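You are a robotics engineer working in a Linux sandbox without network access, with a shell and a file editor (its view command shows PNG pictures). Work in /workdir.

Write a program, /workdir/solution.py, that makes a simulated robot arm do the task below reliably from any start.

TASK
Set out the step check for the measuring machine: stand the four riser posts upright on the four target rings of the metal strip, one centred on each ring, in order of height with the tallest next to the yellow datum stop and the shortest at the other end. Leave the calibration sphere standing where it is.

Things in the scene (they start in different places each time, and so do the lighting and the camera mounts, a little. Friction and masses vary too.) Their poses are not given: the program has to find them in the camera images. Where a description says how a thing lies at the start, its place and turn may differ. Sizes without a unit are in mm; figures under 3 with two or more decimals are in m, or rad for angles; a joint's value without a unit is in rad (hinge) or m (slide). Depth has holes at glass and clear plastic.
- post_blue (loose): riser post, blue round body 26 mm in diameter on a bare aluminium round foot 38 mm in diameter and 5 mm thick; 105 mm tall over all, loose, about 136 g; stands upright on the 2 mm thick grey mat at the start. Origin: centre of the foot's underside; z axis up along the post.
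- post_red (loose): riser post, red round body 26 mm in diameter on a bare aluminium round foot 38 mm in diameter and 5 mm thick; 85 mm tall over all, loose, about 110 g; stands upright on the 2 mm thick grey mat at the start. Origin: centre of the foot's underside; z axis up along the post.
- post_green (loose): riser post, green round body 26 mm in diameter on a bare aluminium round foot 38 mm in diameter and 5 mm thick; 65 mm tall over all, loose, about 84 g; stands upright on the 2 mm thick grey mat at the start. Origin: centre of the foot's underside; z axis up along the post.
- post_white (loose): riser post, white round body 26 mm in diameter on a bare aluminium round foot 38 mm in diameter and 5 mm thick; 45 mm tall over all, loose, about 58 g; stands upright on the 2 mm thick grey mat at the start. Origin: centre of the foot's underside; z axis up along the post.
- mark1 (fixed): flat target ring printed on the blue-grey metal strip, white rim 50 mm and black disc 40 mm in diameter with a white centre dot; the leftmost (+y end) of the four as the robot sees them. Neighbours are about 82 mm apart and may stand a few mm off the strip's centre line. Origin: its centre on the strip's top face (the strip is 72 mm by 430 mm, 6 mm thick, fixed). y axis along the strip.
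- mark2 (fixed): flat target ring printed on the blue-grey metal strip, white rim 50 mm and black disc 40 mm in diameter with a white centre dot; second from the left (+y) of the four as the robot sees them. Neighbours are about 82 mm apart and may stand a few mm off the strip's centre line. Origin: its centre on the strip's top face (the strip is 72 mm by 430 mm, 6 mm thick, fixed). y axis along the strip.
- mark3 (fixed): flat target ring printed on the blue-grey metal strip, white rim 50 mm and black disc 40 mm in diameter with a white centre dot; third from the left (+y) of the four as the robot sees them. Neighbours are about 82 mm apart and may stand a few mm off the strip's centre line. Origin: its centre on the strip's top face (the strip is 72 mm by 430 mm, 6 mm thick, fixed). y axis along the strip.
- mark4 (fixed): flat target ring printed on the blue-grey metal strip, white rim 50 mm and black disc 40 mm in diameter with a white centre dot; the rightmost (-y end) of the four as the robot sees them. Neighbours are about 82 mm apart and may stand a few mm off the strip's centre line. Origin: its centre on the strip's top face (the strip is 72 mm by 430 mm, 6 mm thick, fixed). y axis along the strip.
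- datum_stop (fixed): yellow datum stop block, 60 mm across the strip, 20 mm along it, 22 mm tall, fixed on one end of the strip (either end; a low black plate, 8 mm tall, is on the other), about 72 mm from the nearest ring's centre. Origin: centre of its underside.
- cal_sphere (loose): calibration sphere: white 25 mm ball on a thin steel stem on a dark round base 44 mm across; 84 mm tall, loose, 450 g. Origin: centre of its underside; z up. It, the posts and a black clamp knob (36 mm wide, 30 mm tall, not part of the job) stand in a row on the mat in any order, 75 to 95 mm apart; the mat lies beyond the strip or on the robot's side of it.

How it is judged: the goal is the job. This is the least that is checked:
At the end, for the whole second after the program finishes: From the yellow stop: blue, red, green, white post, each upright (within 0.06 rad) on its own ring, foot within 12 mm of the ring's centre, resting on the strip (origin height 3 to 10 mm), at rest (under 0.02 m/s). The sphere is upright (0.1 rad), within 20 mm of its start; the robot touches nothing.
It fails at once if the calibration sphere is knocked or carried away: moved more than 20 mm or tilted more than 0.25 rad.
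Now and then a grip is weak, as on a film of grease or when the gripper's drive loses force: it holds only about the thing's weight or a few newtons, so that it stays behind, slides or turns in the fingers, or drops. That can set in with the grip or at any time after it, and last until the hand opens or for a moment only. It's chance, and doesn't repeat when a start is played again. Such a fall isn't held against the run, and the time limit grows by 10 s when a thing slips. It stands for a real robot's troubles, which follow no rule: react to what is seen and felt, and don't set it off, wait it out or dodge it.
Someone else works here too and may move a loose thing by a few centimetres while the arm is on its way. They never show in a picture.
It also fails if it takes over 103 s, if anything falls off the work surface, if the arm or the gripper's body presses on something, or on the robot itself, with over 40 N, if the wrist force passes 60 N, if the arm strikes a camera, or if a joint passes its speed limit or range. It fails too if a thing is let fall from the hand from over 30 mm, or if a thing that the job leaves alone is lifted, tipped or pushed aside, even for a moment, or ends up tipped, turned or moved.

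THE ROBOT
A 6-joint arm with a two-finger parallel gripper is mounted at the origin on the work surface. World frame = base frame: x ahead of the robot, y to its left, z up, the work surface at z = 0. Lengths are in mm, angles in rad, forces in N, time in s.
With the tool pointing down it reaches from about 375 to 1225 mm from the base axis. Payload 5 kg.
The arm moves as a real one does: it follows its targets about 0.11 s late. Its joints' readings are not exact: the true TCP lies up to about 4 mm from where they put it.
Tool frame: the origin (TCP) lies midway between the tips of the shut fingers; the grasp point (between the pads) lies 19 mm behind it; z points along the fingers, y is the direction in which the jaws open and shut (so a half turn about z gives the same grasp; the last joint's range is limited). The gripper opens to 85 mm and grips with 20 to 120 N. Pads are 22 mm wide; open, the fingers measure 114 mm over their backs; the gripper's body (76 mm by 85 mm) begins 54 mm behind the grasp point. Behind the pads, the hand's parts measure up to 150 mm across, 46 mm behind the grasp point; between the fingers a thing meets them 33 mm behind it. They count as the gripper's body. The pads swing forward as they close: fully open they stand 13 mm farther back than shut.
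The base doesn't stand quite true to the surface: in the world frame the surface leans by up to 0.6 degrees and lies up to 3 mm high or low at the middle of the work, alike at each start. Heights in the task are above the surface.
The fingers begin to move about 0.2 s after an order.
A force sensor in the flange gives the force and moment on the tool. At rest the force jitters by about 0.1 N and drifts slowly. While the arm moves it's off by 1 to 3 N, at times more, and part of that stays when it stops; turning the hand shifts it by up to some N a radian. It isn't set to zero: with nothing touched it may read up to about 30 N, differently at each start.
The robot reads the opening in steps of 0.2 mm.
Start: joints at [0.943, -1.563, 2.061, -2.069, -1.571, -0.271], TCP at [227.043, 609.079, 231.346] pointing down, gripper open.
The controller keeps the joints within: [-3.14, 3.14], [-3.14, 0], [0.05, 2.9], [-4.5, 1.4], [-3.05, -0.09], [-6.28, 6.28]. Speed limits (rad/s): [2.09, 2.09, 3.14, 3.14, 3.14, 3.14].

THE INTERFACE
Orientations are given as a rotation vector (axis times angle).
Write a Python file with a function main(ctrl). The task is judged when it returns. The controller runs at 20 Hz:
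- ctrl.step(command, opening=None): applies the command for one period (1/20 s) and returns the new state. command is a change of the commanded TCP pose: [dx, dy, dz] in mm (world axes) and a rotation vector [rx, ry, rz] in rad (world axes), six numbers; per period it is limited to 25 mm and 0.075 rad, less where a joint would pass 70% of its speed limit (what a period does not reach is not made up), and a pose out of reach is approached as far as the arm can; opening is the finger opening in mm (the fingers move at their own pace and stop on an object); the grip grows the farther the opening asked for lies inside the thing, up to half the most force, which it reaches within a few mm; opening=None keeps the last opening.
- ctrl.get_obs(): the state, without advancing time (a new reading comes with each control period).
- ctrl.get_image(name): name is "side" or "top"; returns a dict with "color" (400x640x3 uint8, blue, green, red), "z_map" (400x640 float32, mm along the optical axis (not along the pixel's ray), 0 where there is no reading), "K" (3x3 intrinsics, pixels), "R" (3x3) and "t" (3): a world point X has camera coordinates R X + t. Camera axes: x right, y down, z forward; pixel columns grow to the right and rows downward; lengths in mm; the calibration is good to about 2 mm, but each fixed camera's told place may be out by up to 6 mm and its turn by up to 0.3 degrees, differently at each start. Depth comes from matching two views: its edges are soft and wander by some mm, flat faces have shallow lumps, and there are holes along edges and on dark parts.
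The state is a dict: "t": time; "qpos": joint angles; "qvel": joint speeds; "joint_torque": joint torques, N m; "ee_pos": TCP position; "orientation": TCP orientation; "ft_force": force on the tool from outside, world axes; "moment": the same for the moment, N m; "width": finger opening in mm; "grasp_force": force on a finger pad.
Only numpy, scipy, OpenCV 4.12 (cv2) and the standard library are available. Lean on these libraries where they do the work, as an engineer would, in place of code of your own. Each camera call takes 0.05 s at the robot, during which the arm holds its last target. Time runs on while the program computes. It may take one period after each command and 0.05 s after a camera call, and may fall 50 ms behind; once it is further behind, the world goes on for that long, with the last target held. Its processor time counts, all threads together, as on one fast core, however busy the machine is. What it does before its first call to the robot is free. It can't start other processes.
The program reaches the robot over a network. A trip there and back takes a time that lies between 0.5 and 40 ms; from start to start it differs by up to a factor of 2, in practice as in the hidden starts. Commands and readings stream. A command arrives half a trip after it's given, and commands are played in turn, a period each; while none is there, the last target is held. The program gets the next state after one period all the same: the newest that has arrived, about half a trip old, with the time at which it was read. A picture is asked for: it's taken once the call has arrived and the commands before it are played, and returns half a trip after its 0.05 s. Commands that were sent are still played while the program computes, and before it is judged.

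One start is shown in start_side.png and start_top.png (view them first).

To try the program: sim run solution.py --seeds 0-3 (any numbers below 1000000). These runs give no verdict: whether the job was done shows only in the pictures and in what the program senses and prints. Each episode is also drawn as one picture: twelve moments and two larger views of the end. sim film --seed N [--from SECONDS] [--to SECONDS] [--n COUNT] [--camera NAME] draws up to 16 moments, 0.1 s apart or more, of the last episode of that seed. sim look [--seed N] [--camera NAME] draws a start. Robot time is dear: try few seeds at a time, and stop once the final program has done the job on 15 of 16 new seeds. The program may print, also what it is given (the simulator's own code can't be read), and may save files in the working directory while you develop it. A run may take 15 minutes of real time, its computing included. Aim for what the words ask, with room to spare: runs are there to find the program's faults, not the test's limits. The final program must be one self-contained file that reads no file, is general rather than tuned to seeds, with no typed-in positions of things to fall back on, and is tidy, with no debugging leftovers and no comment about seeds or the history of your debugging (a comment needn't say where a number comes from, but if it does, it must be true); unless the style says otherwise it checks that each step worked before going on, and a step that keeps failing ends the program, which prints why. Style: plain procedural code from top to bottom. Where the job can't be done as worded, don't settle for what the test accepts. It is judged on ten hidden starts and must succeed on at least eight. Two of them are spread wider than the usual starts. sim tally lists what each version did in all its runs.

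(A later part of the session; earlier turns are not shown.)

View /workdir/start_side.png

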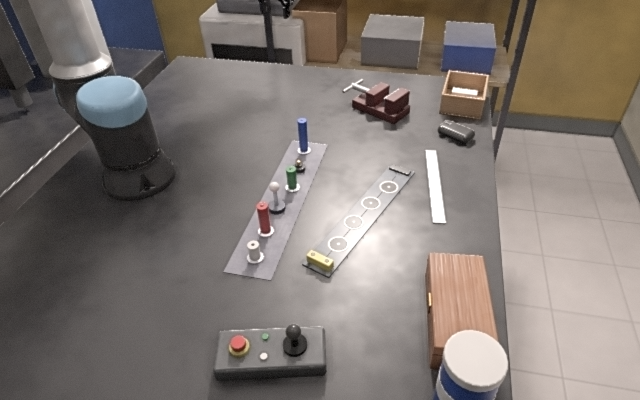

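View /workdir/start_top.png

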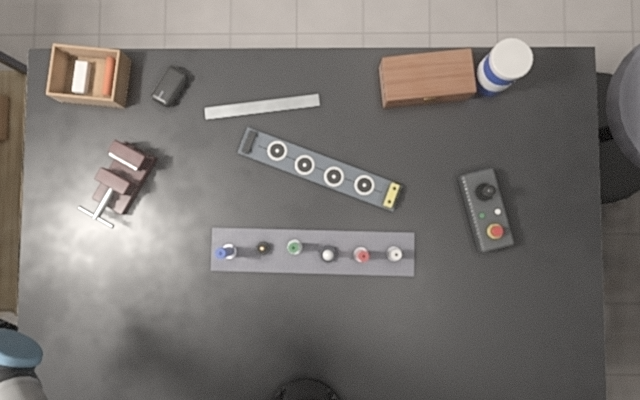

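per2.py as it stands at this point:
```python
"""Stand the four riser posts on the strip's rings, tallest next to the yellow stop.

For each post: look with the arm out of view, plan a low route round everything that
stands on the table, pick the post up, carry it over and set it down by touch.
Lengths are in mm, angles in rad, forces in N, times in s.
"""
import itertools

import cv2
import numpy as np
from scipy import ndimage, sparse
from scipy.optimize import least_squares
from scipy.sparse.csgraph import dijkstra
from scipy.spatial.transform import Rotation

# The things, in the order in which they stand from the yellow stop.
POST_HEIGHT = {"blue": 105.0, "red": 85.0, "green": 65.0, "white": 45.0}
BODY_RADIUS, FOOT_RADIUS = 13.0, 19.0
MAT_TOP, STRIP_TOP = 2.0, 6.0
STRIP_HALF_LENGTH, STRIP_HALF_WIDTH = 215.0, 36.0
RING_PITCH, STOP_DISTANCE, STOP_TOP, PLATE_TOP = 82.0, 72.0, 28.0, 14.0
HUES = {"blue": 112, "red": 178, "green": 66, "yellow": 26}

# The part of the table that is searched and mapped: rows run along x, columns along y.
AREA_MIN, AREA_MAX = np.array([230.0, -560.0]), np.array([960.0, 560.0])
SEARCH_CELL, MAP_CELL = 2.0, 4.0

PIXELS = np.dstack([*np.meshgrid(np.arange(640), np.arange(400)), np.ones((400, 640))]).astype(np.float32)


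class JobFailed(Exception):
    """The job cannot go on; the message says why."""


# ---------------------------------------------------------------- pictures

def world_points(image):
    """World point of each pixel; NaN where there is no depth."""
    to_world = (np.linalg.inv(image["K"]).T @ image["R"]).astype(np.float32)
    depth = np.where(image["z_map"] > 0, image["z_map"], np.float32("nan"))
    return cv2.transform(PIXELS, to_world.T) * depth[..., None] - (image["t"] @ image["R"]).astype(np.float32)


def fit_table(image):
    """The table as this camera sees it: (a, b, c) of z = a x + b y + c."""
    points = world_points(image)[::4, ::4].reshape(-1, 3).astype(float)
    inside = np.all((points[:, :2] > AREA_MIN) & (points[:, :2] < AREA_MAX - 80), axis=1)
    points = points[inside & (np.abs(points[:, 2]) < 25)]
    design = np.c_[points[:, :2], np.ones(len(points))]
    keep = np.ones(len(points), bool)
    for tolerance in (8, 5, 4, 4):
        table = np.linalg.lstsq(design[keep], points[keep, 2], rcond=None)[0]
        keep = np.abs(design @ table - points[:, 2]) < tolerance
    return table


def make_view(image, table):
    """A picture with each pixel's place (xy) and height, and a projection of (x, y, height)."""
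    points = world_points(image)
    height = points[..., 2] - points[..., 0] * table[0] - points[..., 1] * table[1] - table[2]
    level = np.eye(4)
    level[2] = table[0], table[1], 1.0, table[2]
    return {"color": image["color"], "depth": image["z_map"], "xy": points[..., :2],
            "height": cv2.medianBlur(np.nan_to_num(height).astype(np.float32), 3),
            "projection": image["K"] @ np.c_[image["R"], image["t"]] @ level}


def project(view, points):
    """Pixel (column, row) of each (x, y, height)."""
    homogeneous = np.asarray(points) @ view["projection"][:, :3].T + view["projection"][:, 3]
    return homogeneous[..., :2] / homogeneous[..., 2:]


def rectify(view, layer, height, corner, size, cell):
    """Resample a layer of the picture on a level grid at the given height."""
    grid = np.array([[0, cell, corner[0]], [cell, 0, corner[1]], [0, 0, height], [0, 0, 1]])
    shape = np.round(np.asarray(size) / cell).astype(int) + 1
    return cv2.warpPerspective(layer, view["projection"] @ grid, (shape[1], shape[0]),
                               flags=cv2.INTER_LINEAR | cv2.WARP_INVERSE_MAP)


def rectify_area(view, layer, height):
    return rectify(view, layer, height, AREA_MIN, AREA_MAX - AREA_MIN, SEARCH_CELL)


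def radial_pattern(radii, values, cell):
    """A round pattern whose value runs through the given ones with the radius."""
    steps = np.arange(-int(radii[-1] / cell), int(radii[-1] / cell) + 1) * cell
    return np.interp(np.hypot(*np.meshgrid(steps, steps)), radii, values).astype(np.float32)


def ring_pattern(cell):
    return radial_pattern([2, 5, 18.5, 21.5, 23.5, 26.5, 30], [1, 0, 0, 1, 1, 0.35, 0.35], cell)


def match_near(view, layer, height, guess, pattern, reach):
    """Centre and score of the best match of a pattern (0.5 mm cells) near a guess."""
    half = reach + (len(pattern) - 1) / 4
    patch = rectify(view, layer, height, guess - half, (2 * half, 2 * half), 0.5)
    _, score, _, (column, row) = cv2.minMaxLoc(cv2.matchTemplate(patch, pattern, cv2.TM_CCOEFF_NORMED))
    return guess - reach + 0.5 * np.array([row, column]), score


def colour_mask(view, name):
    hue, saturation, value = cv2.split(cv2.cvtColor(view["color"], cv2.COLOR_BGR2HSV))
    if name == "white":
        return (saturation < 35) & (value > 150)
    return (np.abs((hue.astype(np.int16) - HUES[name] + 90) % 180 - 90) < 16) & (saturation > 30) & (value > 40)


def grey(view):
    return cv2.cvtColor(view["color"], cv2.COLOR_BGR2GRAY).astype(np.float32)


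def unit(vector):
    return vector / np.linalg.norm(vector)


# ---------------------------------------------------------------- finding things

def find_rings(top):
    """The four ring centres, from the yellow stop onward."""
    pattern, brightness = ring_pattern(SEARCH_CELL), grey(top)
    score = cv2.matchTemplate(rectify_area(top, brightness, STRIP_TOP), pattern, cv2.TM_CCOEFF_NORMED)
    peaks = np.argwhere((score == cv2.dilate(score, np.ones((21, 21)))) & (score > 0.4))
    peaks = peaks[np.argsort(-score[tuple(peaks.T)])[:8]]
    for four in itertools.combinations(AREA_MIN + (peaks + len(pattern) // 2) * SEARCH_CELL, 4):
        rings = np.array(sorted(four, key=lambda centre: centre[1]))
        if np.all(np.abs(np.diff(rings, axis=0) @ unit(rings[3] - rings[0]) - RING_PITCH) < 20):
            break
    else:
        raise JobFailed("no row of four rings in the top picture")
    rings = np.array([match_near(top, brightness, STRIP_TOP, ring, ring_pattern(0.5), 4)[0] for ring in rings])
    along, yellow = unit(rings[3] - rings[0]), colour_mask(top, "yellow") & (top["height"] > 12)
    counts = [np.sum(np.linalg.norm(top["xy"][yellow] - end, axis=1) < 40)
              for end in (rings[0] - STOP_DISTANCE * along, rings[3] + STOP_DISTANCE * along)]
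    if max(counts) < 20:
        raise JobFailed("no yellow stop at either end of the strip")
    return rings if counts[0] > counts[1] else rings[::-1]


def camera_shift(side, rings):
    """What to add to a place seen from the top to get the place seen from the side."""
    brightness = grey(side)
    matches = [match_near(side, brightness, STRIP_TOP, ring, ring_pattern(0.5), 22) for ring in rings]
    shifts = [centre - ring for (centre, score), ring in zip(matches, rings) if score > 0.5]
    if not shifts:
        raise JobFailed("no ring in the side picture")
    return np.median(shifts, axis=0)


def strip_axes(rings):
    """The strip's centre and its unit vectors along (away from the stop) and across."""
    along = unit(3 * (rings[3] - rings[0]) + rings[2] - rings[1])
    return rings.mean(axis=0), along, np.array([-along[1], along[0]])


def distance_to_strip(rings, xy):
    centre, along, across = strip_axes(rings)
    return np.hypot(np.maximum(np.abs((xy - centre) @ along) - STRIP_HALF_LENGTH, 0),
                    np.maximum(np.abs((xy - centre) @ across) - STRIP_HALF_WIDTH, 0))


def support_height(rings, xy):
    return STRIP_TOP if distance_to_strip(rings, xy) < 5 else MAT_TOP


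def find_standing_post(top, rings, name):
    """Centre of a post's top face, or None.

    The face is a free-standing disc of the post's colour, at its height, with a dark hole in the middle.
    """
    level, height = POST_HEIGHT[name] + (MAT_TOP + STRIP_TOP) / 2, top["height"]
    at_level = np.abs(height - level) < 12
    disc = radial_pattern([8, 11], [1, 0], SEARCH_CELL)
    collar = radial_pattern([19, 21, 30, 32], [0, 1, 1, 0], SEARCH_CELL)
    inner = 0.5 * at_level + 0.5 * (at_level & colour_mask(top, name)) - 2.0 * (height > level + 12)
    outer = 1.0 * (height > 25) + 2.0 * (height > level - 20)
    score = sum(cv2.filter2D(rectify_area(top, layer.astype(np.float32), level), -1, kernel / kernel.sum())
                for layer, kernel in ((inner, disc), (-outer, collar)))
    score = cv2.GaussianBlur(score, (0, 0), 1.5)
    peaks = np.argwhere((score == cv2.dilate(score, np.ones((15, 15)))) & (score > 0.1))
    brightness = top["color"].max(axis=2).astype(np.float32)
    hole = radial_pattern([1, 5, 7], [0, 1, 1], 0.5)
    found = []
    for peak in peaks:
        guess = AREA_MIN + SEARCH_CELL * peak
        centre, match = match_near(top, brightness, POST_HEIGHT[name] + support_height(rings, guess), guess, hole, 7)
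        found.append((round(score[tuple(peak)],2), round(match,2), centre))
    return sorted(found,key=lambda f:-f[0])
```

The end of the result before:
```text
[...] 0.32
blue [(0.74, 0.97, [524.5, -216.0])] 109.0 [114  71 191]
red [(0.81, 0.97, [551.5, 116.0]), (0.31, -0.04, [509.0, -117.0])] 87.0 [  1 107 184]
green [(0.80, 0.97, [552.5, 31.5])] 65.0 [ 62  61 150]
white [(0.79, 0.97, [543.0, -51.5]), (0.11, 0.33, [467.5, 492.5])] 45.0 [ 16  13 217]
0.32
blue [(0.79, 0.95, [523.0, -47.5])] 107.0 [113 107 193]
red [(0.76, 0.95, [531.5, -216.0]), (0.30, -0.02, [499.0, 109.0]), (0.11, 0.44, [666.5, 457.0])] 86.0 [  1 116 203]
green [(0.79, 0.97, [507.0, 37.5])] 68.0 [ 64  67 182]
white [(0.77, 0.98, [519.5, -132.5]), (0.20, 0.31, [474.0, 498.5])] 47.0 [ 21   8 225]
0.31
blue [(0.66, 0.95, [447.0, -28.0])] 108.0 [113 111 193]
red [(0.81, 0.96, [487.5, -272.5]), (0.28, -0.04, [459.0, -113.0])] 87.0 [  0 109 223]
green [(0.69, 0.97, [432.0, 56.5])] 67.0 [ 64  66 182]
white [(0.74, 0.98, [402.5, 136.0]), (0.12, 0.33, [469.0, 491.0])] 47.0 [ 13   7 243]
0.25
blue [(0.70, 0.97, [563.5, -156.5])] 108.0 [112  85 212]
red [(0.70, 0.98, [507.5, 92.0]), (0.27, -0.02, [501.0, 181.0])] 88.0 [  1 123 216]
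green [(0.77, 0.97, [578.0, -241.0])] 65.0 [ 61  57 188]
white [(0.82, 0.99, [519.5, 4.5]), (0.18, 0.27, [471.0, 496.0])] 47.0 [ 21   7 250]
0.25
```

```bash
cd /workdir; python3 - <<'E'
s=open('per2.py').read()
s=s.replace('''        found.append((round(score[tuple(peak)],2), round(match,2), centre))
    return sorted(found,key=lambda f:-f[0])
''','''        if score[tuple(peak)] + match > best:
            found, best = centre, score[tuple(peak)] + match
    return found
''').replace("    found = []\n","    found, best = None, 1.05\n")
s=s.replace('''PIXELS = ''','''# The hand as a stack of rounded bars: (height above the TCP, half length along the jaws, half thickness).
HAND_SHUT = [(0, 29, 13), (28, 50, 20), (50, 64, 20), (68, 66, 39)]
HAND_OPEN = [(0, 45, 13), (28, 68, 20), (50, 75, 20), (68, 75, 39)]
OPENING, GRIP_OPENING = 56.0, 12.0
GRIP_DEPTH, LOWEST_GRIP = 40.0, 16.0
WRIST_RADIUS, WRIST_SPAN = 45.0, (175.0, 260.0)

# Heights of the foot while it is carried, lowest first: a post that slips from low down stays upright.
CARRY_HEIGHTS = (14.0, 42.0, 130.0)
TRAVEL_HEIGHT, NEAREST_REACH = 150.0, 380.0
LEAST_CLEARANCE, PLACE_TOLERANCE = 6.0, 5.0
PERIOD, MAX_TRIES = 0.05, 4

PIXELS = ''')
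s+='''

def silhouette(view, xy, bottom, top, radius):
    """Mask of the pixels that an upright cylinder covers."""
    angles = np.linspace(0, 2 * np.pi, 16, endpoint=False)
    rim = xy + radius * np.c_[np.cos(angles), np.sin(angles)]
    corners = project(view, np.vstack([np.c_[rim, np.full(16, level)] for level in (bottom, top)]))
    mask = np.zeros(view["depth"].shape, np.uint8)
    return cv2.fillConvexPoly(mask, cv2.convexHull(np.round(corners).astype(np.int32)), 1) > 0


def take_view(ctrl, cell, camera):
    return make_view(ctrl.get_image(camera), cell["tables"][camera])


def survey(ctrl):
    """What stays fixed during the job: the table, the rings and the cameras' offsets."""
    images = {camera: ctrl.get_image(camera) for camera in ("top", "side")}
    tables = {camera: fit_table(image) for camera, image in images.items()}
    rings = find_rings(make_view(images["top"], tables["top"]))
    shift = camera_shift(make_view(images["side"], tables["side"]), rings)
    return {"tables": tables, "rings": rings, "side_shift": shift, "robot_shift": shift / 2}


def look(ctrl, cell):
    """Both views, and where the standing posts are, with the arm out of the way."""
    scene = {camera: take_view(ctrl, cell, camera) for camera in ("top", "side")}
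    scene["posts"] = {name: find_standing_post(scene["top"], cell["rings"], name) for name in POST_HEIGHT}
    return scene


def to_robot(cell, xy, height):
    """Robot coordinates of a place seen from the top, at a height above the table."""
    table = (cell["tables"]["top"] + cell["tables"]["side"]) / 2
    return np.r_[xy + cell["robot_shift"], table @ np.r_[xy, 1] + height]


def calibrate_on_wrist(ctrl, cell):
    """Tie the cameras to the true tool axis by fitting a circle to the upright wrist."""
    points = world_points(ctrl.get_image("side")).reshape(-1, 3) - ctrl.get_obs()["ee_pos"]
    wrist = points[(points[:, 2] > WRIST_SPAN[0]) & (points[:, 2] < WRIST_SPAN[1])
                   & (np.hypot(points[:, 0], points[:, 1]) < WRIST_RADIUS + 20), :2]
    if len(wrist) < 300:
        return
    fit = least_squares(lambda centre: np.linalg.norm(wrist - centre, axis=1) - WRIST_RADIUS, [0.0, 0.0],
                        loss="cauchy", f_scale=1.5)
    print("DBG wrist", len(wrist), fit.x.round(1), np.median(np.abs(fit.fun)).round(1), cell["side_shift"])
    if np.median(np.abs(fit.fun)) < 3 and np.linalg.norm(fit.x) < 18:
        cell["robot_shift"] = cell["side_shift"] - fit.x


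def something_moved(ctrl, cell, scene, ignore=None):
    """Whether a camera now sees through a place near the strip where a thing stood at the last look."""
    for camera, shift in (("top", 0), ("side", cell["side_shift"])):
        before, depth = scene[camera], ctrl.get_image(camera)["z_map"]
        vacated = (before["height"] > 14) & (before["height"] < 120) & (before["depth"] > 0) & (depth > before["depth"] + 14)
        vacated[vacated] = distance_to_strip(cell["rings"], before["xy"][vacated]) < 300
        if ignore:
            vacated &= ~silhouette(before, scene["posts"][ignore] + shift, 0, POST_HEIGHT[ignore] + 12, FOOT_RADIUS + 6)
        count = cv2.erode(vacated.astype(np.uint8), np.ones((2, 2))).sum()
        if count: print("DBG vacated", camera, count)
        if count > 10:
            return True
    return False


# ---------------------------------------------------------------- planning

def map_places():
    axes = [np.arange(low, high + 1, MAP_CELL) for low, high in zip(AREA_MIN, AREA_MAX)]
    return np.dstack(np.meshgrid(*axes, indexing="ij"))


def map_index(xy):
    return tuple(np.round((xy - AREA_MIN) / MAP_CELL).astype(int).T)


def obstacle_map(cell, scene, name):
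    """Height of whatever stands at each place of the map, without the post that is to be moved."""
    top, places = scene["top"], map_places()
    solid = (top["height"] > 12) & (top["height"] < 250) & np.all((top["xy"] > AREA_MIN) & (top["xy"] < AREA_MAX - MAP_CELL), axis=2)
    standing = {other: xy for other, xy in scene["posts"].items() if xy is not None}
    for other, xy in standing.items():
        solid &= ~silhouette(top, xy, 0, POST_HEIGHT[other] + 8, FOOT_RADIUS + 5)
    heights = np.zeros(places.shape[:2], np.float32)
    np.maximum.at(heights, map_index(top["xy"][solid]), top["height"][solid])
    heights = cv2.dilate(heights, cv2.getStructuringElement(cv2.MORPH_CROSS, (3, 3)))
    for other, xy in standing.items():
        if other != name:
            distance = np.linalg.norm(places - xy, axis=2)
            heights[distance < FOOT_RADIUS] = STRIP_TOP + 5
            heights[distance < BODY_RADIUS + 1] = STRIP_TOP + POST_HEIGHT[other]
    centre, along, across = strip_axes(cell["rings"])
    for end, height in ((cell["rings"][0] - STOP_DISTANCE * along, STOP_TOP), (cell["rings"][3] + STOP_DISTANCE * along, PLATE_TOP)):
        block = (np.abs((places - end) @ along) < 12) & (np.abs((places - centre) @ across) < 32)
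        heights[block] = np.maximum(heights[block], height)
    return heights


def free_space(heights, layers, level):
    """For each layer of a shape held at a level: the distance to whatever reaches up to that layer."""
    return [cv2.distanceTransform((heights < max(level + rise - 6, 1)).astype(np.uint8), cv2.DIST_L2, 5) * MAP_CELL
            for rise, _, _ in layers]


def clearance_map(distances, layers, jaw):
    """Room round a shape at each place of the map, with its jaws along the given direction."""
    rooms = []
    for distance, (_, half_length, half_thickness) in zip(distances, layers):
        tip = np.round(jaw[::-1] * (half_length - half_thickness) / MAP_CELL).astype(int)
        middle = np.abs(tip)
        line = cv2.line(np.zeros(2 * middle[::-1] + 1, np.uint8), (middle - tip).tolist(), (middle + tip).tolist(), 1)
        rooms.append(cv2.erode(distance, line) - half_thickness)
    return np.min(rooms, axis=0)


def cheapest_route(room, start, goal):
    """A short, smooth route that keeps away from obstacles, and its cost."""
    low = np.maximum(np.min([map_index(start), map_index(goal)], axis=0) - 45, 0)
    high = np.max([map_index(start), map_index(goal)], axis=0) + 46
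    price = 1 + (np.maximum(30 - room[low[0]:high[0], low[1]:high[1]], 0) / 10) ** 4
    nodes = np.arange(price.size).reshape(price.shape)
    pairs = [(nodes[1:], nodes[:-1], 1), (nodes[:, 1:], nodes[:, :-1], 1),
             (nodes[1:, 1:], nodes[:-1, :-1], 2 ** 0.5), (nodes[1:, :-1], nodes[:-1, 1:], 2 ** 0.5)]
    tails, heads = (np.concatenate([pair[end].ravel() for pair in pairs]) for end in (0, 1))
    lengths = np.concatenate([np.full(a.size, length * MAP_CELL) for a, _, length in pairs])
    graph = sparse.csr_matrix((lengths * (price.flat[tails] + price.flat[heads]) / 2, (tails, heads)), (price.size,) * 2)
    first, last = (nodes[tuple(map_index(end) - low)] for end in (start, goal))
    costs, following = dijkstra(graph, directed=False, indices=last, return_predecessors=True)
    chain = [first]
    while chain[-1] != last:
        chain.append(following[chain[-1]])
    cells = AREA_MIN + (np.column_stack(np.unravel_index(chain, price.shape)) + low) * MAP_CELL
    route = ndimage.gaussian_filter1d(np.vstack([start, cells[1:-1], goal]), 3, axis=0, mode="nearest")
    return np.vstack([start, route, goal]), costs[first]


def grip_height(name):
    """Height of the TCP above the underside of a held post."""
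    return max(POST_HEIGHT[name] - GRIP_DEPTH, LOWEST_GRIP)


def plan_move(cell, scene, name, goal):
    """Jaw direction, carrying height and route for a standing post, or None if there is no room."""
    start, heights = scene["posts"][name], obstacle_map(cell, scene, name)
    open_space = free_space(heights, HAND_OPEN, MAT_TOP + grip_height(name))
    foot = [(0, FOOT_RADIUS, FOOT_RADIUS)]
    if clearance_map(free_space(heights, foot, CARRY_HEIGHTS[0]), foot, np.zeros(2))[map_index(goal)] < 3:
        return None
    grips = []
    for angle in np.radians(np.arange(-90, 90, 15)):
        jaw = np.array([np.cos(angle), np.sin(angle)])
        room = clearance_map(open_space, HAND_OPEN, jaw)
        least = min(room[map_index(start)], room[map_index(goal)])
        if least >= LEAST_CLEARANCE / 2:
            # Jaws near the x direction leave the held post in the side camera's view.
            grips.append((40 * (max(30 - least, 0) / 10) ** 4 + 150 * np.sin(angle - 0.2) ** 2, angle, jaw, least))
    loaded = foot + [(rise + grip_height(name), *size) for rise, *size in HAND_SHUT]
    in_reach = np.linalg.norm(map_places(), axis=2) - min(NEAREST_REACH, *np.linalg.norm([start, goal], axis=1)) + 20
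    for carry in CARRY_HEIGHTS:
        space, plans = free_space(heights, loaded, carry), []
        for grip_cost, angle, jaw, least in sorted(grips, key=lambda grip: grip[0])[:5]:
            room = np.minimum(clearance_map(space, loaded, jaw), in_reach)
            route, cost = cheapest_route(room, start, goal)
            if room[map_index(route)].min() >= min(2 * LEAST_CLEARANCE, room[map_index(start)] - 2, room[map_index(goal)] - 2):
                plans.append({"cost": cost + grip_cost, "angle": angle, "carry": carry, "route": route, "DBG": (least, room[map_index(route)].min())})
        if plans:
            return min(plans, key=lambda plan: plan["cost"])
    return None


# ---------------------------------------------------------------- moving

def pointing_down(jaw_angle):
    """Tool orientation with the fingers down and the jaws along the given direction."""
    return Rotation.from_euler("xz", [np.pi, jaw_angle + np.pi / 2])


def hold(ctrl, seconds, opening=None):
    """Keep still; the states read meanwhile."""
    return [ctrl.step(np.zeros(6), opening) for _ in range(round(seconds / PERIOD))]


def settle(ctrl):
    """Wait for the arm to come to rest; its state."""
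    state = hold(ctrl, 0.15)[-1]
    for _ in range(20):
        if np.abs(state["qvel"]).max() < 0.012:
            break
        state = ctrl.step(np.zeros(6))
    return state


def progress(seconds, ramp):
    """Share of the way done after each period: speed up, cruise for the rest, slow down."""
    count, edge = max(int(np.ceil(seconds / PERIOD)), 1), max(int(ramp / PERIOD), 1)
    speeds = np.convolve(np.ones(count), np.hanning(edge + 2)[1:-1] + 0.5)
    return np.cumsum(speeds) / speeds.sum()


def follow(ctrl, arm, points, speed, turn_to=None, opening=None, ramp=0.3, max_force=None):
    """Move the TCP through the points. With max_force, stop and give way on a contact and return False."""
    points = np.vstack([arm["position"], points])
    travelled = np.r_[0, np.cumsum(np.linalg.norm(np.diff(points, axis=0), axis=1) + 1e-9)]
    turn = np.zeros(3) if turn_to is None else (turn_to * arm["orientation"].inv()).as_rotvec()
    shares = progress(max(travelled[-1] / speed, np.linalg.norm(turn) / 1.2), ramp)
    rest_force = ctrl.get_obs()["ft_force"]
    for share, part in zip(shares, np.diff(shares, prepend=0)):
        target = np.array([np.interp(share * travelled[-1], travelled, axis) for axis in points.T])
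        state = ctrl.step(np.r_[target - arm["position"], part * turn], opening)
        arm["position"], arm["orientation"] = target, Rotation.from_rotvec(part * turn) * arm["orientation"]
        if max_force and np.linalg.norm(state["ft_force"] - rest_force) > max_force:
            back = state["ee_pos"] - target
            ctrl.step(np.r_[back * min(1, 24 / (np.linalg.norm(back) + 1e-9)), np.zeros(3)])
            read_pose(ctrl, arm)
            return False
    return True


def read_pose(ctrl, arm):
    state = settle(ctrl)
    arm["position"], arm["orientation"] = state["ee_pos"].copy(), Rotation.from_rotvec(state["orientation"])


def travel(ctrl, arm, goal, orientation, opening=None):
    """A quick move above everything, swinging out round the base where a straight line would pass too near."""
    points = np.linspace(arm["position"], goal, 30)[1:]
    radii = np.linalg.norm(points[:, :2], axis=1)
    points[:, :2] *= np.maximum(min(NEAREST_REACH + 60, radii[0], radii[-1]) / radii, 1)[:, None]
    follow(ctrl, arm, points, 470, orientation, opening, ramp=0.4)
    read_pose(ctrl, arm)


def withdraw(ctrl, arm):
    """Rise clear of the things and go back to where both cameras see the work."""
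    above = np.r_[arm["position"][:2], max(arm["position"][2], TRAVEL_HEIGHT)]
    follow(ctrl, arm, above, 250, ramp=0.2)
    travel(ctrl, arm, arm["lookout"], None)


def holding(state):
    return abs(state["width"] - 2 * BODY_RADIUS) < 4


def pick(ctrl, cell, arm, scene, name, plan):
    """Grip a standing post. Returns what went wrong, or None."""
    xy, orientation = scene["posts"][name], pointing_down(plan["angle"])
    base = support_height(cell["rings"], xy)
    travel(ctrl, arm, to_robot(cell, xy, TRAVEL_HEIGHT), orientation, OPENING)
    calibrate_on_wrist(ctrl, cell)
    follow(ctrl, arm, [to_robot(cell, xy, TRAVEL_HEIGHT), to_robot(cell, xy, base + POST_HEIGHT[name] + 10)], 200, orientation, ramp=0.2)
    settle(ctrl)
    if something_moved(ctrl, cell, scene):
        return "something has been moved"
    for height, speed in ((POST_HEIGHT[name] - 14, 45), (grip_height(name), 70)):
        if not follow(ctrl, arm, to_robot(cell, xy, base + height), speed, ramp=0.1, max_force=8):
            return "the fingers met something on the way down"
    settle(ctrl)
    if something_moved(ctrl, cell, scene):
        return "something has been moved"
    if not holding(hold(ctrl, 0.7, GRIP_OPENING)[-1]):
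        return "the fingers did not close on it"
    return None


def carry(ctrl, cell, arm, scene, name, plan):
    """Take the held post along its route to above its ring. Returns what went wrong, or None."""
    points = [to_robot(cell, xy, plan["carry"] + grip_height(name)) for xy in plan["route"]]
    follow(ctrl, arm, points[0], 80, ramp=0.2)
    settle(ctrl)
    something_moved(ctrl, cell, scene, name)
    if not follow(ctrl, arm, points, 120, max_force=8):
        return "it met something on the way"
    if not holding(settle(ctrl)):
        return "it slipped out"
    something_moved(ctrl, cell, scene, name)
    return None


def set_down(ctrl, cell, arm, name, xy):
    """Lower the held post until it is felt to stand."""
    height = support_height(cell["rings"], xy) + grip_height(name)
    spot = arm["position"][:2]
    level = to_robot(cell, xy, height)[2]
    if follow(ctrl, arm, np.r_[spot, level + 6], 60, ramp=0.2, max_force=6):
        settle(ctrl)
        r = follow(ctrl, arm, np.r_[spot, level - 7], 12, ramp=0.1, max_force=4)
        print("DBG down", r, arm["position"][2] - level)


def main(ctrl):
    cv2.setNumThreads(1)
    state = ctrl.get_obs()
    arm = {"position": state["ee_pos"].copy(), "orientation": Rotation.from_rotvec(state["orientation"]),
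           "lookout": state["ee_pos"].copy()}
    tries = dict.fromkeys(POST_HEIGHT, 0)
    try:
        cell = survey(ctrl)
        goals = dict(zip(POST_HEIGHT, cell["rings"]))
        while True:
            scene = look(ctrl, cell)
            print("DBG", round(ctrl.get_obs()["t"],1), {n: None if xy is None else (xy-goals[n]).round(1).tolist() for n, xy in scene["posts"].items()})
            waiting = [name for name, xy in scene["posts"].items()
                       if xy is None or np.linalg.norm(xy - goals[name]) > PLACE_TOLERANCE]
            if not waiting:
                print("All four posts stand on their rings.")
                return
            for name in waiting:
                plan = scene["posts"][name] is not None and plan_move(cell, scene, name, goals[name])
                if plan:
                    break
            else:
                raise JobFailed("no way to move " + ", ".join(waiting))
            print("DBG plan", name, round(ctrl.get_obs()["t"],1), round(plan["angle"],2), plan["carry"], plan["DBG"], len(plan["route"]))
            tries[name] += 1
            if tries[name] > MAX_TRIES:
                raise JobFailed(f"the {name} post is not on its ring after {MAX_TRIES} tries")
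            trouble = pick(ctrl, cell, arm, scene, name, plan)
            if not trouble:
                trouble = carry(ctrl, cell, arm, scene, name, plan)
                set_down(ctrl, cell, arm, name, arm["position"][:2] - cell["robot_shift"])
            if trouble:
                print(f"{name} post: {trouble}")
            if ctrl.get_obs()["width"] < OPENING - 5:
                hold(ctrl, 0.45, OPENING)
            withdraw(ctrl, arm)
    except JobFailed as reason:
        print("Stopped:", reason)
'''
open('solution.py','w').write(s)
E
cat > t3.py <<'E'
from solution import *
cv2.setNumThreads(1)
import pickle,glob,time
class C:
    def __init__(s,d): s.d=d
    def get_image(s,n): return s.d[n][0]
tiles=[]
for f in sorted(glob.glob('data/s_*')):
    c=C(pickle.load(open(f,'rb'))); cell=survey(c); sc=look(c,cell)
    img=sc['top']['color'].copy(); img=cv2.resize(img,None,fx=2,fy=2)
    for n,g,col in zip(POST_HEIGHT,cell['rings'],((255,0,0),(0,0,255),(0,255,0),(255,255,255))):
        t=time.process_time(); p=plan_move(cell,sc,n,g); print(n,round(p['angle'],2),p['carry'],p['DBG'],round(p['cost']),round(time.process_time()-t,2))
        cv2.polylines(img,[(2*project(sc['top'],np.c_[p['route'],np.zeros(len(p['route']))])).astype('i4')],False,col,2)
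        m=silhouette(sc['top'],sc['posts'][n],0,POST_HEIGHT[n]+8,24); sc['top']['height'][m]=0; sc['posts'][n]=g
    tiles.append(img[180:620,260:960])
cv2.imwrite('z.png',np.vstack([np.hstack(tiles[i:i+2]) for i in range(0,8,2)]))
E
python3 t3.py
```

View /workdir/z.png

```text
blue 0.26 14.0 (np.float32(47.725594), np.float64(24.15039825439453)) 359 0.07
red 0.26 14.0 (np.float32(27.3628), np.float64(30.15039825439453)) 137 0.07
green 0.26 14.0 (np.float32(32.937996), np.float64(23.93799591064453)) 175 0.08
white 0.26 14.0 (np.float32(40.575195), np.float64(29.762794494628906)) 148 0.07
Traceback (most recent call last):
  File "/workdir/t3.py", line 12, in <module>
    t=time.process_time(); p=plan_move(cell,sc,n,g); print(n,round(p['angle'],2),p['carry'],p['DBG'],round(p['cost']),round(time.process_time()-t,2))
                                                                   ~^^^^^^^^^
TypeError: 'NoneType' object is not subscriptable
```

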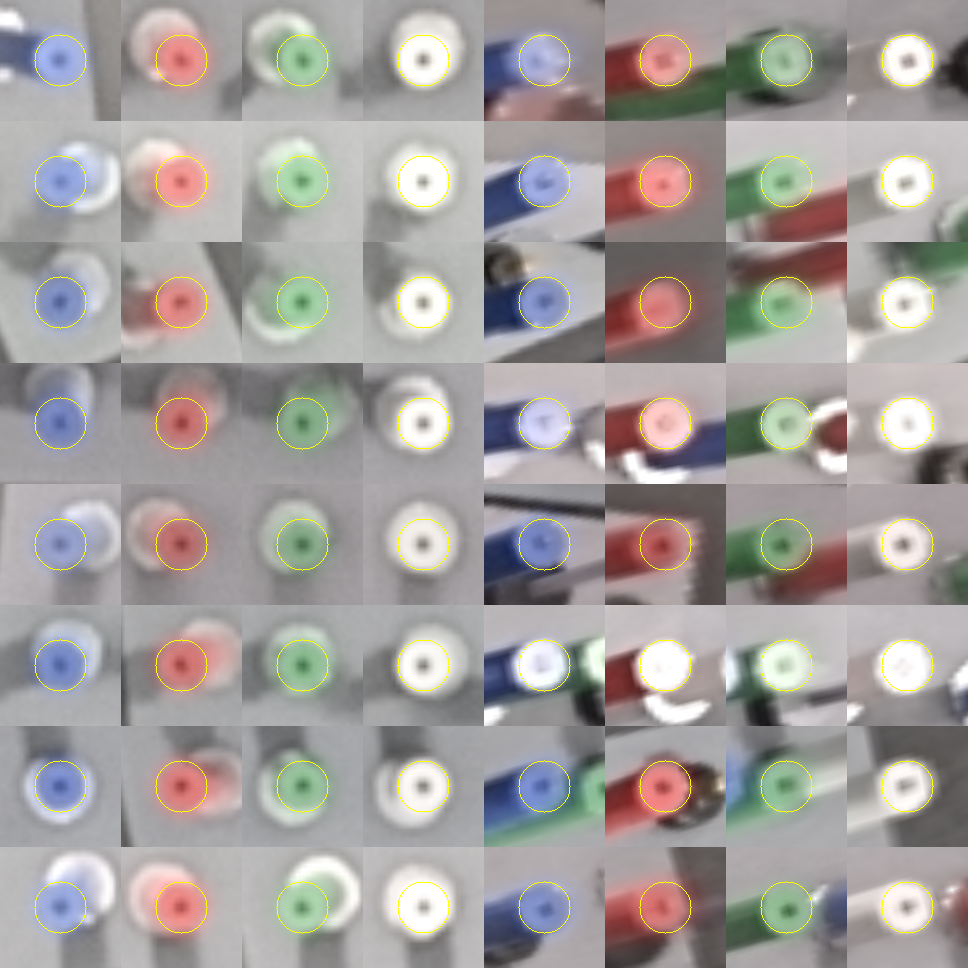

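```bash
cd /workdir; cat > t4.py <<'E'
from solution import *
import pickle,glob
class C:
    def __init__(s,d): s.d=d
    def get_image(s,n): return s.d[n][0]
T=[]
for f in sorted(glob.glob('data/s_*')):
    c=C(pickle.load(open(f,'rb'))); cell=survey(c); sc=look(c,cell); t=sc['top']
    m=np.zeros((400,640),bool)
    for r in cell['rings']: m|=silhouette(t,r,6,6,32)
    print(np.percentile(t['height'][m],[50,99,100]).round(1), cv2.medianBlur(t['height'],5)[m].max())
    h=obstacle_map(cell,sc,'blue'); T.append(cv2.resize(cv2.applyColorMap(np.clip(h*4,0,255).astype('u1'),cv2.COLORMAP_TURBO)[::-1,::-1],None,fx=3,fy=3,interpolation=0))
cv2.imwrite('z.png',np.vstack([np.hstack(T[i:i+2]) for i in range(0,4,2)]))
E
python3 t4.py
```

View /workdir/z.png

```text
[ 6.   9.3 10.5] 9.487598
[ 6.2  9.3 12.1] 8.656069
[ 6.2 10.  11.1] 9.560023
[ 6.1 10.2 10.9] 10.013209
[6.2 8.9 9.7] 8.424827
[ 5.6  9.3 10.5] 9.218528
[ 5.9  9.  10.3] 9.0106
[ 6.8  9.9 10.8] 9.267842
```

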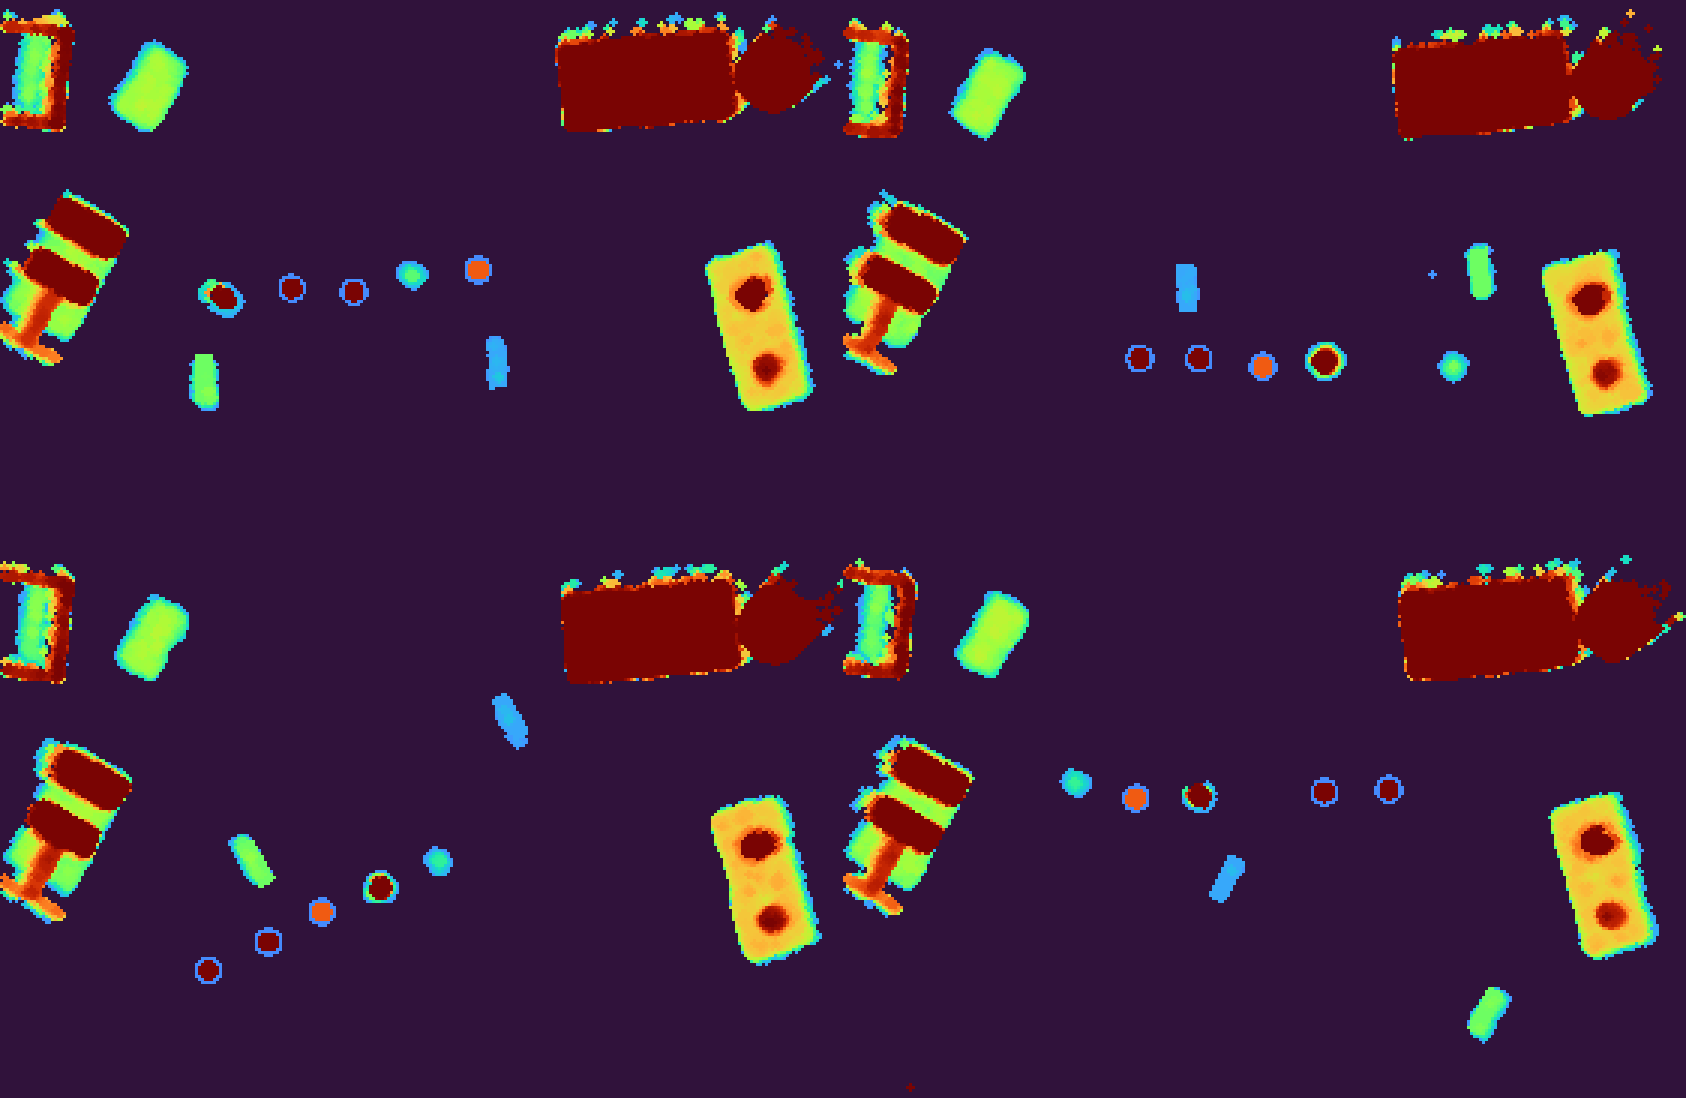

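```bash
cd /workdir; python3 - <<'E'
s=open('solution.py').read()
s=s.replace('''    solid = (top["height"] > 12) & (top["height"] < 250) & np.all((top["xy"] > AREA_MIN) & (top["xy"] < AREA_MAX - MAP_CELL), axis=2)
''','''    solid = (top["height"] > 10) & (top["height"] < 250) & np.all((top["xy"] > AREA_MIN) & (top["xy"] < AREA_MAX - MAP_CELL), axis=2)
    solid[solid] = (top["height"][solid] > STRIP_TOP + 9) | (distance_to_strip(cell["rings"], top["xy"][solid]) > 6)
''').replace('''    heights = np.zeros(places''','''    solid &= ndimage.binary_dilation(ndimage.binary_erosion(solid), iterations=3)
    heights = np.zeros(places''')
open('solution.py','w').write(s)
E
python3 t3.py
cat > wrap.txt <<'E'


import pickle as _pk, os as _os
_main = main
class _Log:
    def __init__(s, c): s.c=c; s.st=[]; s.im=[]
    def step(s, cmd, opening=None):
        o=s.c.step(cmd, opening); s.st.append((np.array(cmd),opening,o)); return o
    def get_obs(s): return s.c.get_obs()
    def get_image(s, n):
        i=s.c.get_image(n); s.im.append((n,s.c.get_obs(),i)); return i
def main(ctrl):
    L=_Log(ctrl)
    try: _main(L)
    finally:
        k='log/%d.pkl'%int(abs(L.im[0][2]['t'][0])*1000); print('LOG',k, 'end', round(ctrl.get_obs()['t'],1))
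        _pk.dump((L.st,L.im),open(k,'wb'))
E
mkdir -p log; cat > go.sh <<'E'
cat solution.py wrap.txt > dev.py; sim run dev.py --seeds $1
E
sh go.sh 0-1
```

View /workdir/z.png

```text
blue 0.26 14.0 (np.float32(47.725594), np.float64(24.15039825439453)) 350 0.05
red 0.26 14.0 (np.float32(27.3628), np.float64(30.15039825439453)) 137 0.05
green 0.26 14.0 (np.float32(32.937996), np.float64(23.93799591064453)) 175 0.05
white 0.26 14.0 (np.float32(41.51319), np.float64(28.93799591064453)) 148 0.05
blue 0.26 14.0 (np.float32(54.1504), np.float64(28.93799591064453)) 140 0.05
red 0.26 14.0 (np.float32(25.725594), np.float64(24.15039825439453)) 482 0.06
green 0.26 14.0 (np.float32(29.575195), np.float64(28.987594604492188)) 185 0.05
white 0.26 14.0 (np.float32(26.513191), np.float64(37.0)) 118 0.05
blue 0.26 14.0 (np.float32(73.30079), np.float64(25.0)) 285 0.05
red 0.52 14.0 (np.float32(24.92559), np.float64(24.15039825439453)) 481 0.08
green 0.26 14.0 (np.float32(27.0), np.float64(23.93799591064453)) 543 0.08
white 0.79 14.0 (np.float32(25.0), np.float64(23.15039825439453)) 538 0.06
blue 0.26 14.0 (np.float32(47.11319), np.float64(28.93799591064453)) 362 0.06
red -0.26 14.0 (np.float32(25.725594), np.float64(29.387596130371094)) 284 0.05
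green 0.0 14.0 (np.float32(25.0), np.float64(39.93799591064453)) 230 0.05
white 0.26 14.0 (np.float32(24.562798), np.float64(24.93799591064453)) 335 0.06
blue 0.26 14.0 (np.float32(53.33799), np.float64(28.93799591064453)) 125 0.05
red 0.26 14.0 (np.float32(32.15039), np.float64(25.79999542236328)) 257 0.06
green 0.0 14.0 (np.float32(29.0), np.float64(30.537994384765625)) 130 0.05
white 0.0 14.0 (np.float32(24.799995), np.float64(23.93799591064453)) 200 0.05
blue 0.26 14.0 (np.float32(59.725594), np.float64(34.58759307861328)) 214 0.05
red 0.26 14.0 (np.float32(28.937996), np.float64(30.537994384765625)) 242 0.06
green 0.0 14.0 (np.float32(33.0), np.float64(24.79999542236328)) 270 0.06
white 0.52 14.0 (np.float32(26.350395), np.float64(32.0)) 215 0.05
blue 0.26 14.0 (np.float32(51.725594), np.float64(31.399993896484375)) 238 0.05
red 0.26 14.0 (np.float32(26.513191), np.float64(29.762794494628906)) 354 0.06
green 0.26 14.0 (np.float32(28.11319), np.float64(28.762794494628906)) 261 0.06
white 0.0 14.0 (np.float32(47.0), np.float64(20.750396728515625)) 412 0.07
blue 0.26 14.0 (np.float32(58.93799), np.float64(23.36280059814453)) 126 0.05
red 0.26 14.0 (np.float32(25.725594), np.float64(32.15039825439453)) 160 0.05
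green 0.26 14.0 (np.float32(38.51319), np.float64(24.93799591064453)) 483 0.06
white -0.52 14.0 (np.float32(17.5752), np.float64(23.93799591064453)) 349 0.05
seed 0: stopped at 61.18 s: the program stopped with an error, or used up its computing time (61.18 s, 1.98 s of it while the program computed)
  peaks (forces smoothed over 0.04 s; joint_speed as a share of its limit): {'wrist_N': 24.02, 'joint_speed': 0.52}
  printed:
    Traceback (most recent call last):
      File "/workdir/dev.py", line 551, in main
        _pk.dump((L.st,L.im),open(k,'wb'))
        ~~~~~~~~^^^^^^^^^^^^^^^^^^^^^^^^^^
    OSError: [Errno 27] File too large
    DBG 0.5 {'blue': [74.5, 120.5], 'red': [116.0, -44.5], 'green': [105.0, 122.0], 'white': [129.0, -46.5]}
    DBG plan blue 0.5 0.26 14.0 (np.float32(47.725594), np.float64(24.15039825439453)) 82
    DBG wrist 845 [-0.3 -2.7] 1.8 [-6.  -4.5]
    DBG vacated top 3
    DBG vacated side 4
    DBG vacated top 5
    DBG vacated side 7
    DBG vacated top 3
    DBG vacated side 2
    DBG vacated top 1
    DBG vacated side 6
    DBG down True -7.0
    DBG 13.0 {'blue': [-2.5, 0.0], 'red': [116.0, -44.5], 'green': [105.0, 122.0], 'white': [129.5, -46.5]}
    DBG plan red 13.0 0.26 14.0 (np.float32(28.150398), np.float64(30.15039825439453)) 32
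    DBG wrist 1420 [-1.2 -2.1] 1.2 [-6.  -4.5]
    DBG vacated top 2
    DBG vacated side 4
    DBG vacated top 4
    DBG vacated side 9
    DBG vacated top 17
    DBG vacated top 10
    DBG vacated side 7
    DBG down False -0.27918249384250515
    DBG 24.2 {'blue': [-2.5, -0.5], 'red': [-0.5, 0.0], 'green': [105.0, 122.5], 'white': [129.0, -46.5]}
    DBG plan green 24.2 0.26 14.0 (np.float32(32.937996), np.float64(23.93799591064453)) 37
    DBG wrist 1282 [-1.8 -2.8] 1.6 [-6.  -4.5]
    DBG vacated top 1
    DBG vacated side 2
    DBG vacated side 6
    DBG vacated side 10
    DBG vacated top 7
    DBG vacated side 5
    DBG down False 0.07144341429440004
    DBG 36.0 {'blue': [-2.5, -0.5], 'red': [-0.5, 0.0], 'green': [0.0, 0.5], 'white': [129.0, -46.5]}
    DBG plan white 36.0 0.26 14.0 (np.float32(41.51319), np.float64(30.537994384765625)) 35
    DBG wrist 1827 [-0.  -0.9] 1.1 [-6.  -4.5]
    DBG vacated top 13
    white post: something has been moved
    DBG 42.4 {'blue': [-2.5, -0.5], 'red': [-0.5, 0.0], 'green': [0.0, 0.0], 'white': [129.0, -46.5]}
    DBG plan white 42.5 0.26 14.0 (np.float32(41.51319), np.float64(28.93799591064453)) 35
    DBG wrist 1815 [ 0.3 -1. ] 1.0 [-6.  -4.5]
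    DBG vacated side 13
    white post: something has been moved
    DBG 49.0 {'blue': [-2.5, 0.0], 'red': [-0.5, -0.5], 'green': [0.0, 0.5], 'white': [129.5, -46.5]}
    DBG plan white 49.0 0.26 14.0 (np.float32(41.51319), np.float64(29.762794494628906)) 35
    DBG wrist 1843 [ 0.5 -1.1] 1.0 [-6.  -4.5]
    DBG vacated top 1
    DBG vacated side 4
    DBG vacated top 1
    DBG vacated side 9
    DBG vacated top 13
    DBG vacated top 1
    DBG vacated side 2
    DBG down False -0.3404848655988779
    DBG 61.2 {'blue': [-2.5, -0.5], 'red': [-0.5, 0.0], 'green': [0.0, 0.5], 'white': [-2.5, -1.0]}
    All four posts stand on their rings.
    LOG log/36135.pkl end 61.2
seed 1: ran (25.92 s, 1.13 s of it while the program computed)
  peaks (forces smoothed over 0.04 s; joint_speed as a share of its limit): {'wrist_N': 2.27, 'joint_speed': 0.53}
  printed:
    DBG 0.5 {'blue': [-122.0, 48.5], 'red': [-107.0, 303.0], 'green': [-109.0, 140.5], 'white': [-103.0, -29.5]}
    DBG plan blue 0.5 0.26 14.0 (np.float32(54.1504), np.float64(29.762794494628906)) 33
    DBG wrist 1981 [2.8 0.8] 1.0 [  5.25 -11.  ]
    DBG vacated top 2
    DBG vacated side 11
    blue post: something has been moved
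    DBG 6.6 {'blue': [-121.5, 49.0], 'red': [-107.0, 303.0], 'green': [-109.0, 140.0], 'white': [-103.0, -29.5]}
    DBG plan blue 6.7 0.26 14.0 (np.float32(54.1504), np.float64(29.762794494628906)) 33
    DBG wrist 1997 [2.7 1. ] 0.9 [  5.25 -11.  ]
    DBG vacated top 11
    blue post: something has been moved
    DBG 12.6 {'blue': [-122.0, 48.5], 'red': [-107.0, 303.0], 'green': [-109.0, 140.5], 'white': [-102.5, -29.5]}
    DBG plan blue 12.6 0.26 14.0 (np.float32(53.3628), np.float64(29.762794494628906)) 33
    DBG wrist 1985 [2.6 0.6] 0.9 [  5.25 -11.  ]
    DBG vacated top 6
    DBG vacated side 16
    blue post: something has been moved
    DBG 18.6 {'blue': [-122.0, 48.5], 'red': [-107.0, 303.0], 'green': [-109.0, 140.5], 'white': [-103.0, -29.5]}
    DBG plan blue 18.6 0.26 14.0 (np.float32(54.1504), np.float64(28.93799591064453)) 33
    DBG wrist 2045 [2.9 0.8] 1.0 [  5.25 -11.  ]
    DBG vacated top 16
    blue post: something has been moved
    DBG 24.6 {'blue': [-122.0, 48.5], 'red': [-107.0, 303.0], 'green': [-109.0, 140.5], 'white': [-103.0, -29.5]}
    DBG plan blue 24.6 0.26 14.0 (np.float32(54.1504), np.float64(28.93799591064453)) 33
    Stopped: the blue post is not on its ring after 4 tries
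    LOG log/14737.pkl end 24.6
seed 0 drawn, picture: /workdir/pics/film_11_0.png
seed 1 drawn, picture: /workdir/pics/film_11_1.png
2 run
```

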